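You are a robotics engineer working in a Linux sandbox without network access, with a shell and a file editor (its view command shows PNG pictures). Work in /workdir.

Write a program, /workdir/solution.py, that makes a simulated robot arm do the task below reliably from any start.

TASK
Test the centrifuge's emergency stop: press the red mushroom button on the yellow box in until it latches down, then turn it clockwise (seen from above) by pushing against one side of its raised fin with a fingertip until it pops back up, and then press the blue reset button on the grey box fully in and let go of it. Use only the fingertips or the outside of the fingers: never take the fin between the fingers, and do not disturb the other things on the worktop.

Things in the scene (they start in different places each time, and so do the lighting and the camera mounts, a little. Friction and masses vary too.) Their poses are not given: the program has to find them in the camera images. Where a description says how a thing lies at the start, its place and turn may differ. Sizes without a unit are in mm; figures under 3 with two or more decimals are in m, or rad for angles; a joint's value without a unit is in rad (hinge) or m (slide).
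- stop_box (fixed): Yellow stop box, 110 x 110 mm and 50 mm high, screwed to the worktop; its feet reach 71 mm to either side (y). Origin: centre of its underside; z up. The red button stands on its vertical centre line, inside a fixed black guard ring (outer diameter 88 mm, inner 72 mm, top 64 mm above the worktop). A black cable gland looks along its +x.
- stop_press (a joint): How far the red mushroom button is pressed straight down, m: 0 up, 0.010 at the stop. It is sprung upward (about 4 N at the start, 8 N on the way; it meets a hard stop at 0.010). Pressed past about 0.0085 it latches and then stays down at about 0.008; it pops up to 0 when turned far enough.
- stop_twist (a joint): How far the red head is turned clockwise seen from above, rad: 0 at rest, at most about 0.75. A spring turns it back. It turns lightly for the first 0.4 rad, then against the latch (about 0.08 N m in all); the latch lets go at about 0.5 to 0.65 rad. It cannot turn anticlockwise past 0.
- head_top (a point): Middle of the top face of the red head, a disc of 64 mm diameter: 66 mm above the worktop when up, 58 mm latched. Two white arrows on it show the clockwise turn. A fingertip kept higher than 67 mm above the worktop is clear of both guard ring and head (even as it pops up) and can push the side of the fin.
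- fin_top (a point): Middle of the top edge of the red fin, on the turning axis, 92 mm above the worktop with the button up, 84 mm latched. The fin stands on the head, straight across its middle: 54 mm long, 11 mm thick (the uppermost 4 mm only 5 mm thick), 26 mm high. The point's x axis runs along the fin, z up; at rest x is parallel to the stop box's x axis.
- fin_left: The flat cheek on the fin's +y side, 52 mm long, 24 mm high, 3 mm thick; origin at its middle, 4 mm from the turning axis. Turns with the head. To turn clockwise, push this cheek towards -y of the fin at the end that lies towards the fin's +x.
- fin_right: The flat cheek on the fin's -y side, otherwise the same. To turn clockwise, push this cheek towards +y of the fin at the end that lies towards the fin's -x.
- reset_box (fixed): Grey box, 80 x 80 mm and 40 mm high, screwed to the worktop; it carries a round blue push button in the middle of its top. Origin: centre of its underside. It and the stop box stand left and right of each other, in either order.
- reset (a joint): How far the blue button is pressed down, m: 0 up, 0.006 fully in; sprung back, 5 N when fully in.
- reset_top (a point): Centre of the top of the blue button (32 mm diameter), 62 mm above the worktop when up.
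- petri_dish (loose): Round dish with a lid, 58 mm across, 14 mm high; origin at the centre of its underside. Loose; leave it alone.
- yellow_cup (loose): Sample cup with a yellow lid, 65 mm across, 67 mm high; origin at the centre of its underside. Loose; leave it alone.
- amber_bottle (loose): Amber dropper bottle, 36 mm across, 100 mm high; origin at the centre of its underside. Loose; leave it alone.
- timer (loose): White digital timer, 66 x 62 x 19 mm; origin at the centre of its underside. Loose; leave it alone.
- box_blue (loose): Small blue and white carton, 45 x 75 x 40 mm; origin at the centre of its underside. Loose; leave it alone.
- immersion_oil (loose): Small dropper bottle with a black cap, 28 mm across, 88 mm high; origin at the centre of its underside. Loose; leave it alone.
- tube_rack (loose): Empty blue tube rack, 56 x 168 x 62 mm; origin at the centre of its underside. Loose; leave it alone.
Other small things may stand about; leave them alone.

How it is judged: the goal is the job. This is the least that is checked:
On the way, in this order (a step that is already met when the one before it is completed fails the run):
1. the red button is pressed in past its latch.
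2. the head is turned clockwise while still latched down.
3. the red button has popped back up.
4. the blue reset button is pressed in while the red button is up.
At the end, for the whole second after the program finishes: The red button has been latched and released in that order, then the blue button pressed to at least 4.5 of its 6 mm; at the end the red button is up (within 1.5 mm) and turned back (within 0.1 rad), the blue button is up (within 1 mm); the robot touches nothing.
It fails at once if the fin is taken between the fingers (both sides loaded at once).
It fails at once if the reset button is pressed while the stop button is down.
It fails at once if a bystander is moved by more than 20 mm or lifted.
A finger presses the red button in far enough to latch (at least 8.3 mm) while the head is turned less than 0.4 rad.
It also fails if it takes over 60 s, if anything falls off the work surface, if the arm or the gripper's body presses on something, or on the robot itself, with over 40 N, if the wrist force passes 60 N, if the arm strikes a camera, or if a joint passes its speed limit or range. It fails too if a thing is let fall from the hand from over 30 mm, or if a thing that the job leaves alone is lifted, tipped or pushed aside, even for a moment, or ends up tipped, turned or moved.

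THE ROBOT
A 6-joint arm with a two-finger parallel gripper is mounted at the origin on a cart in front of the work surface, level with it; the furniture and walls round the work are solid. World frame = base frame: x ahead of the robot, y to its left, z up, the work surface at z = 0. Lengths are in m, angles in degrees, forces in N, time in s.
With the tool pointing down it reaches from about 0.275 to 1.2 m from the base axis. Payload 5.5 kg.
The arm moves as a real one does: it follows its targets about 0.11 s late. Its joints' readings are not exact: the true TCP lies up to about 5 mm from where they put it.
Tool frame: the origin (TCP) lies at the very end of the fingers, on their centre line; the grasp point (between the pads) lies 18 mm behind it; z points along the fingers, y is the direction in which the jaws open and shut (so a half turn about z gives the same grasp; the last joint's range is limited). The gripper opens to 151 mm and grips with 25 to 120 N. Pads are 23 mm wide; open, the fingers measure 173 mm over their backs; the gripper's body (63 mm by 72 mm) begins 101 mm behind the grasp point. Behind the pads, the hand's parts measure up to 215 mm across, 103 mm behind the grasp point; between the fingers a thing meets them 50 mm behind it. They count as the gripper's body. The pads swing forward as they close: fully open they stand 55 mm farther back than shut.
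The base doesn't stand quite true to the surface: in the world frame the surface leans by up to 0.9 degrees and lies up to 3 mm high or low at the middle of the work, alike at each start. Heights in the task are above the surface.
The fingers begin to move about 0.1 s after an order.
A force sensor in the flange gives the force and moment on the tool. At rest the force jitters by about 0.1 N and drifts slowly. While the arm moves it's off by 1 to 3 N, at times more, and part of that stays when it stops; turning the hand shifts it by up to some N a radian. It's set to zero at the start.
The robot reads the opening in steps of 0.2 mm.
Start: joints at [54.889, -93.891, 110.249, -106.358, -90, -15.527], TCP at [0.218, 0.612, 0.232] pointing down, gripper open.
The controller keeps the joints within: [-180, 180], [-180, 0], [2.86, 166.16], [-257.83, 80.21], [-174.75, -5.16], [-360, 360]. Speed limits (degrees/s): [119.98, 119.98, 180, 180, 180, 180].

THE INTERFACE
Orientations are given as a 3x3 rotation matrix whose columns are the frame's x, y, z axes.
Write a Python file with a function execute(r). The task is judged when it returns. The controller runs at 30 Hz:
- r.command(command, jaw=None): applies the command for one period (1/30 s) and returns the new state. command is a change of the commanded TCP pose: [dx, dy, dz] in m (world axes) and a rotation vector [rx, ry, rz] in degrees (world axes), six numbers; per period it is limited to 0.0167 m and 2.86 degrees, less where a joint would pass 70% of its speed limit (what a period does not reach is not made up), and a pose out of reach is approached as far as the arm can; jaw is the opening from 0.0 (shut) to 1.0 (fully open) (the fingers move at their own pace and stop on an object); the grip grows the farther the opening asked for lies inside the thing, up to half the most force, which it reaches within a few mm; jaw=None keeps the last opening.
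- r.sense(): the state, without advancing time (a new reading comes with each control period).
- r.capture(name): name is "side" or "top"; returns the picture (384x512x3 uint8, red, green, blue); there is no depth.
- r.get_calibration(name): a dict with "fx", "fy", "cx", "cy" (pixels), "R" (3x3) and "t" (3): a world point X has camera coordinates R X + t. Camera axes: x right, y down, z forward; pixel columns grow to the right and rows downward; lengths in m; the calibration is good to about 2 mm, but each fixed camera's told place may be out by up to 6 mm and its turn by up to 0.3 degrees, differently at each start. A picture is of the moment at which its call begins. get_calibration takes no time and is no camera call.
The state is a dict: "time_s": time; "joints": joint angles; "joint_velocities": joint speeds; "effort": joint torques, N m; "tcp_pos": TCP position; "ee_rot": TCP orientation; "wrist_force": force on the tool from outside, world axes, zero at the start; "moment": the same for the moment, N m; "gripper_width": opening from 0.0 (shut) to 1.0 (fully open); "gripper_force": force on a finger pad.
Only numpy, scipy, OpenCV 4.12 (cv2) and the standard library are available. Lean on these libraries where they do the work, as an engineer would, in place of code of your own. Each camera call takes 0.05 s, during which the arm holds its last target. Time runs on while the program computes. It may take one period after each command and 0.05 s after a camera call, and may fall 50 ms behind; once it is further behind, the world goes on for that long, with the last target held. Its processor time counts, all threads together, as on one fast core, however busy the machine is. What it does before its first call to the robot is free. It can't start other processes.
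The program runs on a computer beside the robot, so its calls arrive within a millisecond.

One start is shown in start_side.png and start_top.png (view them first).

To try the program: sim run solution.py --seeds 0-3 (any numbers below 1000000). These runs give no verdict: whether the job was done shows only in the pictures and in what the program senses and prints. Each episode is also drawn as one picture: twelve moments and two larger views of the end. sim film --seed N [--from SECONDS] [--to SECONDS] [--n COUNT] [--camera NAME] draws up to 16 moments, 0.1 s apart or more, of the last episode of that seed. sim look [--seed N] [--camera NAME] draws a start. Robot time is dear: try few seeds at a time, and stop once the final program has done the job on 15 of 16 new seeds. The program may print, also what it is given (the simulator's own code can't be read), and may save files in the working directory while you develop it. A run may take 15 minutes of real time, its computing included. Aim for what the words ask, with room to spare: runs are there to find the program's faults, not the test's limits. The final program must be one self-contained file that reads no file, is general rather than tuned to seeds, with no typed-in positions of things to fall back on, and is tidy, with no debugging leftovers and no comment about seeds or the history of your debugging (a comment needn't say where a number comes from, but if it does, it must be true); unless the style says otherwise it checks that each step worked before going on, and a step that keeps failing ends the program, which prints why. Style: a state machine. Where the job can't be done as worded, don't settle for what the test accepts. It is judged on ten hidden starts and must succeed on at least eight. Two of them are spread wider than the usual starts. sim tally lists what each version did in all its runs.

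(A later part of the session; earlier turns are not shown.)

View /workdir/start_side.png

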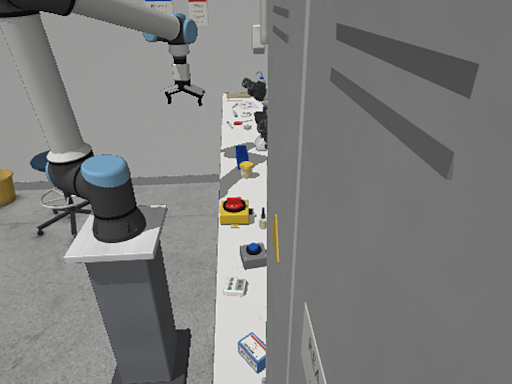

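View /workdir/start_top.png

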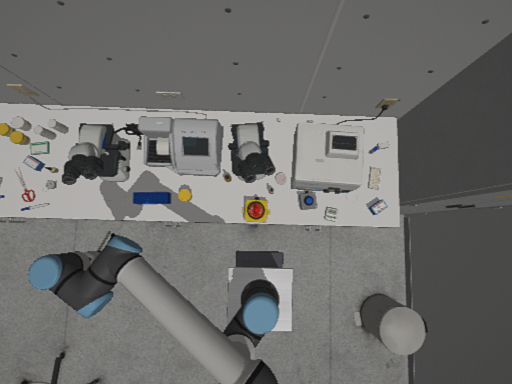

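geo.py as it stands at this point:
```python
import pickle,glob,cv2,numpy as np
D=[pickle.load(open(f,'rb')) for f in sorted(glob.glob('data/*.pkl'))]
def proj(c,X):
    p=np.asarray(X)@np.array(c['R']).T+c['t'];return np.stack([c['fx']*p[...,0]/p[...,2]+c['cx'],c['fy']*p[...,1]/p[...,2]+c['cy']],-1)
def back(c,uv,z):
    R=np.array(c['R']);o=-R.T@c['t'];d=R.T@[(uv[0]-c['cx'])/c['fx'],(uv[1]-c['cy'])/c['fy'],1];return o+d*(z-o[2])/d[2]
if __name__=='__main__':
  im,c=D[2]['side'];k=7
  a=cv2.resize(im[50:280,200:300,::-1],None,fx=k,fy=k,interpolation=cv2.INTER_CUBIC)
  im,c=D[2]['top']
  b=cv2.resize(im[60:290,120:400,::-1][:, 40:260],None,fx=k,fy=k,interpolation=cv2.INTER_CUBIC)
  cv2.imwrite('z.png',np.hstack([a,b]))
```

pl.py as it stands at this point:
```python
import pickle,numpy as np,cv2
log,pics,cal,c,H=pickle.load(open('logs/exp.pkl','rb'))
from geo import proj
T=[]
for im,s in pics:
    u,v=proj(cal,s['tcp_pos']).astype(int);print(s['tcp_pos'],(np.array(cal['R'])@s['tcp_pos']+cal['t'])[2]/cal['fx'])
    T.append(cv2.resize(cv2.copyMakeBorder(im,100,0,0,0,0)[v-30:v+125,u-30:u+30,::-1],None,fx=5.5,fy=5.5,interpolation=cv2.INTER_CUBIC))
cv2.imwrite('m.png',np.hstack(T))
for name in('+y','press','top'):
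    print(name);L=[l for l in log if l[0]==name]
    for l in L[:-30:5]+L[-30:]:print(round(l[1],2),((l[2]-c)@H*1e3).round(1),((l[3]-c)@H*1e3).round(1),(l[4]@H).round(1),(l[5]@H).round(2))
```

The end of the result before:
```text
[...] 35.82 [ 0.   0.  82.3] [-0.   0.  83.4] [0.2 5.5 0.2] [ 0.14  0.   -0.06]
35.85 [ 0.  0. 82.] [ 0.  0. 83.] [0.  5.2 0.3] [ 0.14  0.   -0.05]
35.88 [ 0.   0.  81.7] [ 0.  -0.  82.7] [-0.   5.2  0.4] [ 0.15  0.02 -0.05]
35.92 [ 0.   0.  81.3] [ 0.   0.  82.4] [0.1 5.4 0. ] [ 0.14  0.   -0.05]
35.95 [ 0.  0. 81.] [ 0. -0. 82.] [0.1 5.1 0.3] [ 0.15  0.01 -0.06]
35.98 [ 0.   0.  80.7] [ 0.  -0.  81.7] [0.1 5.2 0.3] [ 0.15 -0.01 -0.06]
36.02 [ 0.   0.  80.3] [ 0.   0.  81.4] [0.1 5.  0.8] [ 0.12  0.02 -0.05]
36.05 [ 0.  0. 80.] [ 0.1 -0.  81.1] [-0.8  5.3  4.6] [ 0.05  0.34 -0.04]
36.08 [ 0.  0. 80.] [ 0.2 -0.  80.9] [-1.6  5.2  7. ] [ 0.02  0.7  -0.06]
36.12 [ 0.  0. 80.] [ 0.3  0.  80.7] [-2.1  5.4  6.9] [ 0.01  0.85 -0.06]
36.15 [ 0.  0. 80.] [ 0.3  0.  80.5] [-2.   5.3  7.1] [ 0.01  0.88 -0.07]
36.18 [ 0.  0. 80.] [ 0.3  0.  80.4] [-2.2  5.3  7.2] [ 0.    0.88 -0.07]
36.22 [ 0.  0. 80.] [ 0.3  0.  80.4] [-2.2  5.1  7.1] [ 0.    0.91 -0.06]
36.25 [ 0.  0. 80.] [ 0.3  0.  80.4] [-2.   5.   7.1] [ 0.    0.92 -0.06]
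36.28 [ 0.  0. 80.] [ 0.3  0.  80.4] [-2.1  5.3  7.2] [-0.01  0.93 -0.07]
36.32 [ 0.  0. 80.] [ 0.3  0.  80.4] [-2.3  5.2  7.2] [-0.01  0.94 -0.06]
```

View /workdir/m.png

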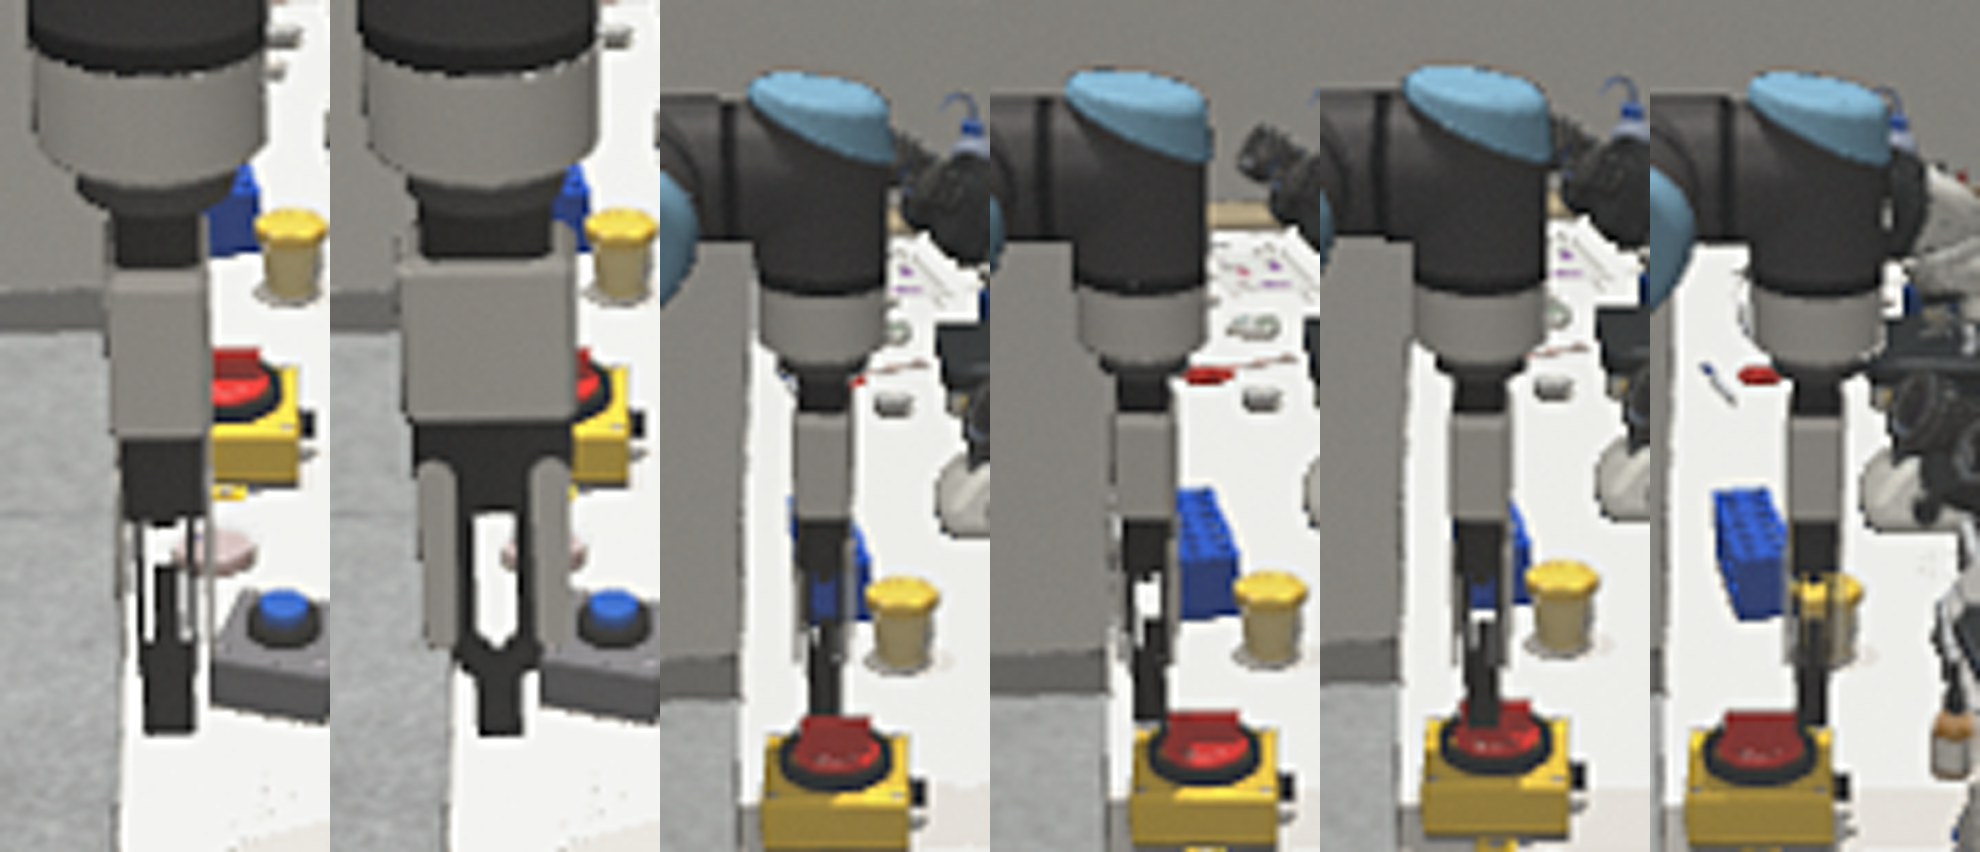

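```bash
cd /workdir; cat > solution.py <<'E'
"""Test the emergency stop: latch it, turn it free, then press the reset button.

The top camera gives the buttons' rough places and the fin's direction; touching
the fin then fixes its place to about a millimetre. The jaws are shut throughout,
so the two fingers act as one fingertip and can never take the fin between them.
"""
from enum import Enum, auto

import cv2
import numpy as np
from scipy.spatial.transform import Rotation

MM = 1e-3
RATE = 30
UP = np.array([0.0, 0.0, 1.0])

# The things. Heights are above the worktop, with the buttons up.
BOX_HALF, BOX_TOP, FEET_REACH = 55 * MM, 50 * MM, 71 * MM
HEAD_RADIUS, HEAD_TOP = 32 * MM, 66 * MM
FIN_HALF_LENGTH, FIN_HALF_THICK, FIN_TOP = 27 * MM, 5.5 * MM, 92 * MM
STOP_STROKE, LATCHED_DEPTH = 10 * MM, 8 * MM
RESET_RADIUS, RESET_TOP, RESET_STROKE = 16 * MM, 62 * MM, 6 * MM

# The shut fingertip: half its size across the pads and over the fingers' backs.
TIP_HALF_WIDTH, TIP_HALF_THICK = 11.5 * MM, 11 * MM

# The wrist keeps to a lane along the worktop's front, clear of the tall
# instruments at the back; the hand leans to reach forward from there.
LANE_X, TRAVEL_HEIGHT = 0.38, 0.15
WRIST_TO_TIP, MAX_LEAN = 0.40, np.radians(18)

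SEARCH = 16 * MM            # how far the camera's estimate may be out
TOE_SETBACK = 4 * MM        # the tip's low edge presses this far short of a button's centre
FEEL_HEIGHT = 76 * MM       # of the tip, to feel for the cheek
TURN_HEIGHT = 69.5 * MM     # of the tip, above the ring and the popping head
TURN_RADIUS = 19 * MM       # where the tip's corner bears on the cheek
TURN_ANGLE = 0.85           # rad; exceeds the head's range because the fingers give a little
MAX_HAND_LEAD = np.radians(25)

TRAVEL_SPEED, HOP_SPEED, LOWER_SPEED = 0.30, 0.12, 0.020    # m/s
TOUCH_SPEED, PRESS_SPEED = 0.012, 0.005                     # m/s
TURN_SPEED, HAND_TURN_SPEED = 0.35, 1.0                     # rad/s
ONSET_FORCE, TOUCH_FORCE, TURN_FORCE, BOTTOM_FORCE, BUMP_FORCE = 1.0, 2.5, 8.0, 13.0, 20.0    # N

MAX_TRIES = 3
LAST_RETRY_TIME = 50.0


class StepFailed(Exception):
    """A step's check did not pass; the message says why."""


def require(condition, why):
    if not condition:
        raise StepFailed(why)


def heading(yaw):
    """Rotation matrix of a turn about the vertical."""
    return Rotation.from_euler("z", yaw).as_matrix()


# ---------------------------------------------------------------- seeing

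class View:
    """One calibrated picture, with soft colour maps that hardly depend on brightness."""

    def __init__(self, rgb, calibration):
        self.R, self.t = np.array(calibration["R"]), np.array(calibration["t"])
        self.focal = np.array([calibration["fx"], calibration["fy"]])
        self.centre = np.array([calibration["cx"], calibration["cy"]])
        red, green, blue = cv2.split(rgb.astype(np.float32))
        self.value = np.maximum(np.maximum(red, green), blue)
        scale = self.value + 20
        self.red = np.clip(((red - 1.5 * green) / scale - 0.05) / 0.2, 0, 1)
        self.blue = np.clip(((blue - red) / scale - 0.2) / 0.2, 0, 1)
        self.yellow = np.clip(((np.minimum(red, green) - blue) / scale - 0.15) / 0.3, 0, 1)

    def project(self, points):
        local = points @ self.R.T + self.t
        return local[..., :2] / local[..., 2:] * self.focal + self.centre

    def locate(self, pixel, height):
        """The world point seen at a pixel, given its height."""
        eye = -self.R.T @ self.t
        ray = self.R.T @ np.append((pixel - self.centre) / self.focal, 1)
        return eye + ray * (height - eye[2]) / ray[2]

    def mean(self, image, points):
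        """Mean of an image over where the world points appear."""
        pixels = self.project(points).astype(np.float32).reshape(1, -1, 2)
        return float(cv2.remap(image, pixels, None, cv2.INTER_LINEAR).mean())

    def discs(self, colour, radius, height):
        """Centres of the blobs that could be a level disc of this radius and height."""
        mask = cv2.morphologyEx((colour > 0.5).astype(np.uint8), cv2.MORPH_CLOSE, np.ones((3, 3)))
        _, _, stats, centroids = cv2.connectedComponentsWithStats(mask)
        for (_, _, width, tall, area), pixel in zip(stats[1:], centroids[1:]):
            centre = self.locate(pixel, height)
            radius_px = radius * self.focal[0] / (self.R @ centre + self.t)[2]
            if 0.5 < area / (np.pi * radius_px ** 2) < 1.6 and max(width, tall) < 3 * radius_px:
                yield centre


def circle(radius):
    angles = np.linspace(0, 2 * np.pi, 36, endpoint=False)
    return radius * np.stack([np.cos(angles), np.sin(angles), 0 * angles], axis=1)


def grid(xs, ys, z):
    return np.array([[x, y, z] for x in xs for y in ys])


def find_stop(view):
    """The point on the worktop under the red button."""
    def yellow_around(head):
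        return view.mean(view.yellow, head + circle(51 * MM) + (BOX_TOP - HEAD_TOP) * UP)

    head = max(view.discs(view.red, HEAD_RADIUS, HEAD_TOP), key=yellow_around, default=None)
    require(head is not None and yellow_around(head) > 0.4, "no red button on a yellow box in view")
    return head - HEAD_TOP * UP


def find_fin_yaw(view, stop):
    """The fin's direction, within a quarter turn of straight ahead, from the box under it."""
    def sample(image, points, yaw):
        return view.mean(image, stop + points @ heading(yaw).T)

    def outline(half):
        side = grid([half], np.r_[-50:-24:3, 26:51:3] * MM, BOX_TOP)
        return np.vstack([side @ heading(k * np.pi / 2).T for k in range(4)])

    inside, outside = outline(BOX_HALF - 4 * MM), outline(BOX_HALF + 4 * MM)
    square_yaw = max(np.radians(np.arange(-90, 0, 0.5)),
                     key=lambda a: sample(view.yellow, inside, a) - sample(view.yellow, outside, a))

    # The square leaves a quarter turn open: the feet lie across the fin, the gland along it.
    reach = FEET_REACH - np.array([3, 6]) * MM
    feet = grid(np.arange(-9, 10, 3) * MM, np.r_[-reach, reach], 4 * MM)
    gland = grid(BOX_HALF + np.array([5, 8, 11]) * MM, np.arange(-6, 7, 3) * MM, BOX_TOP / 2)
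    dark = 1 - view.value / 255

    def evidence(yaw):
        return (sample(view.yellow, feet, yaw)
                + max(sample(dark, gland, yaw), sample(dark, gland, yaw + np.pi)))

    return max((square_yaw, square_yaw + np.pi / 2), key=evidence)


def find_reset(view, stop):
    """The point on the worktop under the blue button, which lies left or right of the stop."""
    def likeness(button):
        face = button + circle(8 * MM)
        collar = button + circle(21 * MM) - 8 * MM * UP
        lid = button + circle(32 * MM) - 22 * MM * UP
        contrast = 1 - view.mean(view.value, collar) / view.mean(view.value, face)
        return contrast * view.mean(view.blue, face) - view.mean(view.blue, lid)

    beside = [b for b in view.discs(view.blue, RESET_RADIUS, RESET_TOP)
              if abs(b[0] - stop[0]) < min(abs(b[1] - stop[1]), 0.2)]
    button = max(beside, key=likeness, default=None)
    require(button is not None and likeness(button) > 0.2, "no blue button in a dark collar in view")
    return button - RESET_TOP * UP


# ---------------------------------------------------------------- moving

def hand_rotation(yaw, lean):
    """Fingers down and tilted forward along `yaw` by `lean`; the jaws' axis stays level."""
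    return Rotation.from_euler("xyz", [np.pi, -lean, yaw]).as_matrix()


def lean_for(place):
    """The lean that keeps the wrist over the lane with the tip at this place."""
    return np.arcsin(np.clip((place[0] - LANE_X) / WRIST_TO_TIP, 0, np.sin(MAX_LEAN)))


class Arm:
    """Moves the toe: the middle of the fingertip's rear edge, its lowest when the hand leans."""

    def __init__(self, robot):
        self.robot = robot
        self.state = robot.sense()
        self.target, self.rotation = self.toe, self.state["ee_rot"]
        self.zero = self.state["wrist_force"]

    @property
    def toe(self):
        return self.state["tcp_pos"] - TIP_HALF_WIDTH * self.state["ee_rot"][:, 0]

    @property
    def force(self):
        return self.state["wrist_force"] - self.zero

    def step(self, target, rotation=None):
        rotation = self.rotation if rotation is None else rotation
        shift = target - self.target + TIP_HALF_WIDTH * (rotation - self.rotation)[:, 0]
        turn = Rotation.from_matrix(rotation @ self.rotation.T).as_rotvec(degrees=True)
        self.state = self.robot.command(np.r_[shift, turn], jaw=0.0)
        self.target, self.rotation = target, rotation

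    def hold(self, periods):
        """Stand still; returns the mean wrist force of the last few periods."""
        forces = []
        for _ in range(periods):
            self.step(self.target)
            forces.append(self.state["wrist_force"])
        return np.mean(forces[-4:], axis=0)

    def tare(self):
        self.zero = self.hold(8)

    def move(self, goal, rotation=None, speed=HOP_SPEED, guarded=True):
        """A smooth straight move through free space."""
        start, start_rotation, start_force = self.target, self.rotation, self.state["wrist_force"]
        rotation = start_rotation if rotation is None else rotation
        turn = Rotation.from_matrix(rotation @ start_rotation.T).as_rotvec()
        seconds = 1.5 * max(np.linalg.norm(goal - start) / speed,
                            np.linalg.norm(turn) / HAND_TURN_SPEED, 0.2)
        for u in np.linspace(0, 1, int(seconds * RATE) + 1)[1:]:
            share = u * u * (3 - 2 * u)
            self.step(start + share * (goal - start),
                      Rotation.from_rotvec(share * turn).as_matrix() @ start_rotation)
            if guarded and np.linalg.norm(self.state["wrist_force"] - start_force) > BUMP_FORCE:
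                self.move(self.toe + 0.1 * (start - self.toe), guarded=False)
                raise StepFailed("the hand bumped into something")

    def rise(self, height):
        """Straight up to this height, unless already above it."""
        if self.target[2] < height:
            self.move(np.append(self.target[:2], height), guarded=False)

    def travel(self, place, rotation):
        """Back to the lane, along it upright, and forward to above a place."""
        upright = hand_rotation(0, 0)
        self.rise(TRAVEL_HEIGHT)
        if self.target[0] > LANE_X:
            self.move(np.array([LANE_X, self.target[1], TRAVEL_HEIGHT]), upright, TRAVEL_SPEED)
        self.move(np.array([LANE_X, place[1], TRAVEL_HEIGHT]), upright, TRAVEL_SPEED)
        self.move(place, rotation, TRAVEL_SPEED)
        self.hold(6)
        missed = np.linalg.norm(self.toe - place)
        self.target, self.rotation = self.toe, self.state["ee_rot"]
        require(missed < 3 * MM, f"the hand stopped {missed / MM:.0f} mm from its goal")

    def push(self, direction, distance, speed, limit):
        """Advance until resisted by `limit`; returns where the resistance began, or None."""
        start, onset = self.target, self.toe
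        for gone in np.linspace(0, distance, int(distance / speed * RATE) + 2)[1:]:
            self.step(start + gone * direction)
            load = -self.force @ direction
            if load < ONSET_FORCE:
                onset = self.toe
            elif load > limit and (self.zero - self.hold(4)) @ direction > 0.8 * limit:
                return onset
        return None

    def touch(self, direction, distance, speed=TOUCH_SPEED):
        """From free space, feel along a line; returns the toe's place at first contact, or None."""
        self.tare()
        return self.push(direction, distance, speed, TOUCH_FORCE)


# ---------------------------------------------------------------- the job

class State(Enum):
    LOOK = auto()
    GO_TO_STOP = auto()
    FEEL_CHEEK = auto()
    PRESS_STOP = auto()
    CHECK_LATCHED = auto()
    FEEL_FIN_END = auto()
    TURN = auto()
    CHECK_RELEASED = auto()
    GO_TO_RESET = auto()
    PRESS_RESET = auto()
    CHECK_RESET_UP = auto()
    DONE = auto()
    GAVE_UP = auto()


class StopTest:
    """The state machine. `stop` and `reset` are the points on the worktop under the buttons."""

    def __init__(self, robot):
        self.robot, self.arm = robot, Arm(robot)
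        self.failures = dict.fromkeys(State, 0)
        self.stop = self.stop_as_seen = self.reset = self.reset_as_seen = None
        self.yaw = self.lean = self.near_side = None

    def run(self):
        steps = {  # state: (action, state if it worked, state if it failed)
            State.LOOK: (self.look, State.GO_TO_STOP, State.LOOK),
            State.GO_TO_STOP: (self.go_to_stop, State.FEEL_CHEEK, State.GO_TO_STOP),
            State.FEEL_CHEEK: (self.feel_cheek, State.PRESS_STOP, State.FEEL_CHEEK),
            State.PRESS_STOP: (self.press_stop, State.CHECK_LATCHED, State.PRESS_STOP),
            State.CHECK_LATCHED: (self.check_latched, State.FEEL_FIN_END, State.PRESS_STOP),
            State.FEEL_FIN_END: (self.feel_fin_end, State.TURN, State.FEEL_FIN_END),
            State.TURN: (self.turn, State.CHECK_RELEASED, State.TURN),
            State.CHECK_RELEASED: (self.check_released, State.GO_TO_RESET, State.TURN),
            State.GO_TO_RESET: (self.go_to_reset, State.PRESS_RESET, State.GO_TO_RESET),
            State.PRESS_RESET: (self.press_reset, State.CHECK_RESET_UP, State.PRESS_RESET),
            State.CHECK_RESET_UP: (self.check_reset_up, State.DONE, State.PRESS_RESET),
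        }
        state = State.LOOK
        while state in steps:
            action, worked, retry = steps[state]
            try:
                action()
                state = worked
            except StepFailed as why:
                print(f"{state.name} failed: {why}")
                self.failures[retry] += 1
                if self.failures[retry] < MAX_TRIES and self.arm.state["time_s"] < LAST_RETRY_TIME:
                    state = retry
                else:
                    print(f"Giving up: no tries or no time left for {retry.name}.")
                    state = State.GAVE_UP
        self.arm.rise(TRAVEL_HEIGHT)
        self.arm.hold(6)
        if state is State.DONE:
            print("Done: the stop latched and released, and the reset was pressed and let go.")

    # Helpers

    def at_stop(self, along, across, height):
        """A world point from coordinates along and across the resting fin."""
        return self.stop + heading(self.yaw) @ [along, across, height]

    def hop(self, goal, yaw):
        """Over the top of the fin to just above `goal`, with the hand turned to `yaw`."""
        clear = self.stop[2] + FIN_TOP + 8 * MM
        self.arm.rise(clear)
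        self.arm.move(np.append(goal[:2], clear), hand_rotation(yaw, self.lean))

    def lower_to(self, goal):
        """Go straight down to `goal`; returns the place of any contact on the way."""
        return self.arm.touch(-UP, self.arm.target[2] - goal[2], LOWER_SPEED)

    def above_fin(self):
        """Where one fingertip, rather than the seam between the two, lands on the fin."""
        return self.at_stop(-TOE_SETBACK, self.near_side * 4 * MM, FIN_TOP)

    def press(self, search, stroke, name):
        """Press the button under the tip to its hard stop; returns the tip's height there."""
        top = self.arm.touch(-UP, search)
        require(top is not None, f"did not meet the {name} button")
        bottomed = self.arm.push(-UP, stroke + 2 * MM, PRESS_SPEED, BOTTOM_FORCE) is not None
        bottom = self.arm.toe[2]
        self.arm.rise(top[2] + 3 * MM)
        require(bottomed, f"the {name} button met no hard stop")
        return top[2], bottom

    def depth_below(self, top, name):
        """Touch the button under the tip; returns how far it stands below the height `top`."""
        contact = self.arm.touch(-UP, self.arm.target[2] - top + STOP_STROKE + 2 * MM)
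        require(contact is not None, f"did not meet the {name} button")
        self.arm.rise(contact[2] + 3 * MM)
        return top - contact[2]

    # States

    def look(self):
        view = View(self.robot.capture("top"), self.robot.get_calibration("top"))
        self.stop = self.stop_as_seen = find_stop(view)
        self.reset_as_seen = find_reset(view, self.stop)
        self.yaw = find_fin_yaw(view, self.stop)
        self.lean = lean_for(self.stop)
        self.near_side = 1 if self.yaw > 0 else -1    # the cheek that faces the robot

    def go_to_stop(self):
        self.arm.travel(self.at_stop(-TIP_HALF_WIDTH, 0, 125 * MM), hand_rotation(self.yaw, self.lean))
        require(self.arm.state["gripper_width"] < 0.02, "the jaws did not shut")

    def feel_cheek(self):
        """Find the fin's place across its length, on the half that cannot give by turning."""
        side, touching = self.near_side, FIN_HALF_THICK + TIP_HALF_THICK
        search = SEARCH + 8 * MM * self.failures[State.FEEL_CHEEK]
        start = self.at_stop(-TIP_HALF_WIDTH - side * 8 * MM, side * (touching + search), FEEL_HEIGHT)
        self.hop(start, self.yaw)
        blocked = self.lower_to(start)
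        if blocked is not None and blocked[2] < start[2] + 5 * MM:
            self.stop = np.append(self.stop[:2], blocked[2] - HEAD_TOP)
        require(blocked is None, "no room to come down beside the fin")
        outward = side * heading(self.yaw)[:, 1]
        contact = self.arm.touch(-outward, 2 * search + 2 * MM)
        require(contact is not None, "did not meet the fin's cheek")
        self.arm.move(contact + 3 * MM * outward, guarded=False)
        self.stop = self.stop + ((contact - self.stop) @ outward - touching) * outward

    def press_stop(self):
        self.hop(self.above_fin(), self.yaw)
        top, bottom = self.press(22 * MM, STOP_STROKE, "red")
        self.stop = np.append(self.stop[:2], bottom + STOP_STROKE - FIN_TOP)
        require(top - bottom > STOP_STROKE - 1.5 * MM or self.failures[State.PRESS_STOP],
                f"the red button went in only {(top - bottom) / MM:.1f} mm")

    def check_latched(self):
        depth = self.depth_below(self.stop[2] + FIN_TOP, "red")
        require(abs(depth - LATCHED_DEPTH) < 2 * MM, f"the red button stands {depth / MM:.1f} mm in")

    def feel_fin_end(self):
        """Find the fin's place along its length, touching only the thin ridge above the cheeks."""
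        search = SEARCH + 8 * MM * self.failures[State.FEEL_FIN_END]
        touching = FIN_HALF_LENGTH + 2 * TIP_HALF_WIDTH * np.cos(self.lean)
        height = FIN_TOP - LATCHED_DEPTH - 2.5 * MM - 2 * TIP_HALF_WIDTH * np.sin(self.lean)
        start = self.at_stop(-touching - search, self.near_side * 4 * MM, height)
        self.arm.rise(self.stop[2] + FIN_TOP - LATCHED_DEPTH + 3 * MM)
        self.arm.move(np.append(start[:2], self.arm.target[2]))
        require(self.lower_to(start) is None, "no room to come down at the fin's end")
        along = heading(self.yaw)[:, 0]
        contact = self.arm.touch(along, 2 * search + 2 * MM)
        require(contact is not None, "did not meet the fin's end")
        self.arm.move(contact - 3 * MM * along, guarded=False)
        self.stop = self.stop + ((contact - self.stop) @ along + touching) * along

    def turn(self):
        """Sweep the fin's near end clockwise with the back of a finger, then ease it back."""
        lead = np.clip(self.yaw, 0, MAX_HAND_LEAD)    # keeps the hand's wide side off the instruments
        frame = heading(self.yaw - lead)

        def toe_at(angle):
            """The toe's place when the finger's front corner, or its flat, holds this turn."""
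            cheek = heading(lead - angle)
            corner = cheek @ [-TURN_RADIUS, -FIN_HALF_THICK, TURN_HEIGHT]
            fin_end = cheek @ [-FIN_HALF_LENGTH, -FIN_HALF_THICK, TURN_HEIGHT]
            corner[1] = min(corner[1], fin_end[1])
            corner_to_toe = np.array([-2 * TIP_HALF_WIDTH * np.cos(self.lean), -TIP_HALF_THICK, 0])
            return self.stop + frame @ (corner + corner_to_toe)

        retries = self.failures[State.TURN]
        start = toe_at(0) - (3 + 2 * retries) * MM * frame[:, 1]
        self.hop(start, self.yaw - lead)
        require(self.lower_to(start) is None, "no room to come down beside the fin")
        self.arm.tare()
        self.arm.move(toe_at(0))
        angles = np.arange(0, TURN_ANGLE + 0.1 * retries, TURN_SPEED / RATE)
        for reached, angle in enumerate(angles):
            self.arm.step(toe_at(angle))
            if np.linalg.norm(self.arm.force[:2]) > TURN_FORCE + 3 * retries:
                break
        self.arm.hold(6)
        for angle in angles[reached::-2]:
            self.arm.step(toe_at(angle))
        self.arm.move(start)

    def check_released(self):
        self.hop(self.above_fin(), self.yaw - np.clip(self.yaw, 0, MAX_HAND_LEAD))
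        depth = self.depth_below(self.stop[2] + FIN_TOP, "red")
        require(abs(depth) < 1.5 * MM, f"the red button stands {depth / MM:.1f} mm in")

    def go_to_reset(self):
        """The error that touch revealed at the stop also corrects the reset button's place."""
        self.reset = self.reset_as_seen + self.stop - self.stop_as_seen
        self.arm.travel(self.reset + [-TOE_SETBACK, 0, 115 * MM], hand_rotation(0, lean_for(self.reset)))

    def press_reset(self):
        above = self.reset + [-TOE_SETBACK, 0, RESET_TOP + 12 * MM]
        if self.failures[State.PRESS_RESET]:
            above[:2] = self.reset_as_seen[:2]
        self.arm.rise(above[2])
        self.arm.move(above)
        top, bottom = self.press(24 * MM, RESET_STROKE, "blue")
        self.reset[2] = top - RESET_TOP
        require(top - bottom > RESET_STROKE - 1 * MM,
                f"the blue button went in only {(top - bottom) / MM:.1f} mm")

    def check_reset_up(self):
        depth = self.depth_below(self.reset[2] + RESET_TOP, "blue")
        require(abs(depth) < 1 * MM, f"the blue button stands {depth / MM:.1f} mm in")


def execute(r):
    StopTest(r).run()
E
cat > dbg_tail.py <<'E'

import pickle,time
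def execute(r):
    T=StopTest(r);log=[];tag=[''];pics=[]
    ost=T.arm.step
    def step(*a):
        ost(*a);s=T.arm.state;log.append((tag[0],s['time_s'],T.arm.target,T.arm.toe,T.arm.force,s['joints']))
    T.arm.step=step
    def wrap(n,show=False):
        f=getattr(T,n)
        def g(*a):
            if not show:tag[0]=n
            o=f(*a)
            if show:msg.append(f"{n}:{np.round((o[0]-o[1] if n=='press' else o)*1e3,1)}")
            else:msg.append(f"[{n} {T.arm.state['time_s']:.1f}]")
            return o
        setattr(T,n,g)
    msg=[]
    for n in 'go_to_stop feel_cheek press_stop check_latched feel_fin_end turn check_released go_to_reset press_reset check_reset_up'.split():wrap(n)
    wrap('press',1);wrap('depth_below',1)
    T.run()
    print(' '.join(msg));print('stop',T.stop.round(3),'yaw',np.degrees(T.yaw).round(),'lean',np.degrees(T.lean).round(),'err',((T.stop-T.stop_as_seen)*1e3).round(1),'reset',T.reset)
    pickle.dump((log,T.stop,T.yaw,T.reset,r.capture('side')),open(f'/workdir/logs/{time.time_ns()}.pkl','wb'))
E
cat > tv2.py <<'E'
import solution as V,glob,cv2,numpy as np,vision as O
from geo import D
L=[d['top'] for d in D]+[(cv2.imread(f)[...,::-1],D[3]['top'][1]) for f in sorted(glob.glob('looks/*'))]
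for i,(im,c) in enumerate(L):
    v=V.View(im,c);h=V.find_stop(v);b=V.find_reset(v,h);out=[]
    for q in v.discs(v.blue,.016,.062):
        f=q+V.circle(.008);out.append((round((1-v.mean(v.value,q+V.circle(.021)-.008*V.UP)/v.mean(v.value,f))*v.mean(v.blue,f)-v.mean(v.blue,q+V.circle(.032)-.022*V.UP),2)))
    print(i,b[:2].round(2),sorted(out)[::-1][:2],end=' | ')
print(V.hand_rotation(0,.3).round(2))
E
python3 tv2.py; cat solution.py dbg_tail.py > dbg.py; sim run dbg.py --seeds 0-1
```

```text
0 [0.48 0.2 ] [0.62, -0.19] | 1 [0.45 0.2 ] [0.65] | 2 [ 0.52 -0.11] [0.63, -0.26] | 3 [0.47 0.28] [0.54] | 4 [ 0.46 -0.12] [0.65, -0.1] | 5 [ 0.45 -0.17] [0.6, -0.09] | 6 [0.51 0.27] [0.55] | 7 [ 0.47 -0.19] [0.64, -0.13] | 8 [ 0.51 -0.06] [0.5] | 9 [0.44 0.08] [0.64, -0.13] | 10 [0.43 0.27] [0.56, -0.12] | 11 [ 0.43 -0.24] [0.64] | 12 [0.47 0.09] [0.63, -0.26] | 13 [ 0.5  -0.18] [0.64, -0.09] | 14 [0.43 0.11] [0.68, -0.2] | 15 [ 0.44 -0.26] [0.62, -0.1] | 16 [ 0.43 -0.31] [0.67, -0.15] | 17 [ 0.41 -0.26] [0.59, -0.13] | 18 [ 0.4  -0.14] [0.66, -0.12] | 19 [0.46 0.28] [0.64, -0.14] | 20 [ 0.48 -0.12] [0.65, -0.16] | 21 [0.44 0.19] [0.56] | 22 [0.51 0.17] [0.6, -0.12] | 23 [0.41 0.25] [0.57, -0.11] | 24 [0.47 0.3 ] [0.59, -0.08] | 25 [0.45 0.19] [0.66, -0.11] | 26 [0.49 0.15] [0.65, -0.11] | 27 [ 0.46 -0.32] [0.63, -0.09] | 28 [ 0.5  -0.14] [0.59] | 29 [0.5  0.18] [0.57] | 30 [ 0.45 -0.12] [0.53] | 31 [0.5  0.17] [0.68, -0.07] | 32 [0.41 0.31] [0.57] | 33 [ 0.49 -0.27] [0.54] | 34 [0.53 0.2 ] [0.62, -0.19] | 35 [ 0.43 -0.23] [0.55] | 36 [0.45 0.24] [0.66, -0.15] | 37 [0.51 0.19] [0.66, -0.16] | 38 [0.48 0.18] [0.66, -0.11] | 39 [ 0.46 -0.15] [0.64, -0.0] | 40 [0.45 0.14] [0.62, -0.23] | 41 [ 0.45 -0.11] [0.63] | 42 [0.41 0.18] [0.67, -0.19] | 43 [0.44 0.2 ] [0.56] | 44 [ 0.45 -0.13] [0.55] | 45 [0.44 0.23] [0.61, -0.14] | 46 [0.45 0.22] [0.54] | 47 [ 0.4  -0.12] [0.62, -0.13] | 48 [ 0.46 -0.21] [0.66, -0.16] | 49 [0.45 0.21] [0.65] | 50 [0.41 0.15] [0.58, -0.2] | 51 [ 0.51 -0.09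] [0.55] | 52 [ 0.47 -0.23] [0.56, 0.03] | 53 [ 0.5  -0.15] [0.65] | 54 [0.45 0.13] [0.53, -0.05] | 55 [0.47 0.31] [0.61, -0.05] | [[ 0.96 -0.    0.3 ]
 [ 0.   -1.   -0.  ]
 [ 0.3   0.   -0.96]]
seed 0: ran (37.3 s)
  peaks (forces smoothed over 0.04 s; joint_speed as a share of its limit): {'wrist_N': 27.12, 'joint_speed': 0.39}
  printed:
    Done: the stop latched and released, and the reset was pressed and let go.
    [go_to_stop 2.7] [feel_cheek 6.7] press:11.1 [press_stop 11.3] depth_below:6.3 [check_latched 13.1] [feel_fin_end 16.9] [turn 24.0] depth_below:-1.2 [check_released 26.4] [go_to_reset 30.2] press:7.0 [press_reset 33.5] depth_below:0.0 [check_reset_up 34.7]
    stop [ 0.488  0.244 -0.004] yaw -1.0 lean 16.0 err [-1.3 -2.9 -3.9] reset [ 0.51862711 -0.10840277 -0.00156931]
seed 1: ran (24.87 s)
  peaks (forces smoothed over 0.04 s; joint_speed as a share of its limit): {'wrist_N': 26.93, 'joint_speed': 0.43}
  printed:
    CHECK_LATCHED failed: the red button stands -3.5 mm in
    PRESS_STOP failed: the red button met no hard stop
    CHECK_LATCHED failed: the red button stands 3.5 mm in
    Giving up: no tries or no time left for PRESS_STOP.
    [go_to_stop 5.3] [feel_cheek 10.5] press:11.0 [press_stop 14.1] depth_below:-3.5 press:3.9 [press_stop 21.9] depth_below:3.5
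    stop [ 0.543 -0.111  0.005] yaw 52.0 lean 18.0 err [ 8.6 -6.7  5.4] reset None
seed 0 drawn, picture: /workdir/pics/film_11_0.png
seed 1 drawn, picture: /workdir/pics/film_11_1.png
2 run
```

```bash
cd /workdir; cat > pl.py <<'E'
import pickle,numpy as np,glob,sys,cv2
from solution import heading
def plot(f):
    log,c,yaw,rs,im=pickle.load(open(f,'rb'));H=heading(yaw)
    t=np.array([l[1] for l in log]);P=(np.array([l[3] for l in log])-c)@H*1e3;F=np.array([l[4] for l in log])@H
    W=1900;img=np.full((700,W,3),255,np.uint8);X=lambda t_:((t_-t[0])/(t[-1]-t[0])*(W-50)+40)
    for v in range(-10,30,5):cv2.line(img,(40,250-v*9),(W,250-v*9),(220,)*3);cv2.putText(img,str(v),(0,254-v*9),0,.45,0)
    for v in range(-70,120,10):cv2.line(img,(40,570-int(v*1.8)),(W,570-int(v*1.8)),(220,)*3);cv2.putText(img,str(v),(0,574-int(v*1.8)),0,.45,0)
    for s in range(0,int(t[-1]),2):cv2.putText(img,str(s),(int(X(s)),355),0,.45,0)
    for k,col in enumerate([(0,0,255),(0,160,0),(255,0,0)]):
        cv2.polylines(img,[np.c_[X(t),250-F[:,k]*9].astype(np.int32)],0,col);cv2.polylines(img,[np.c_[X(t),570-np.clip(P[:,k],-70,115)*1.8].astype(np.int32)],0,col)
    for i in range(1,len(log)):
        if log[i][0]!=log[i-1][0]:cv2.putText(img,log[i][0],(int(X(t[i])),15+15*(i%2)),0,.45,0)
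    return img
fs=sorted(glob.glob('logs/1*.pkl'))[-int(sys.argv[1]):]
cv2.imwrite('m.png',np.vstack([plot(f) for f in fs]))
E
python3 pl.py 2
```

View /workdir/m.png

View /workdir/pics/film_11_1.png

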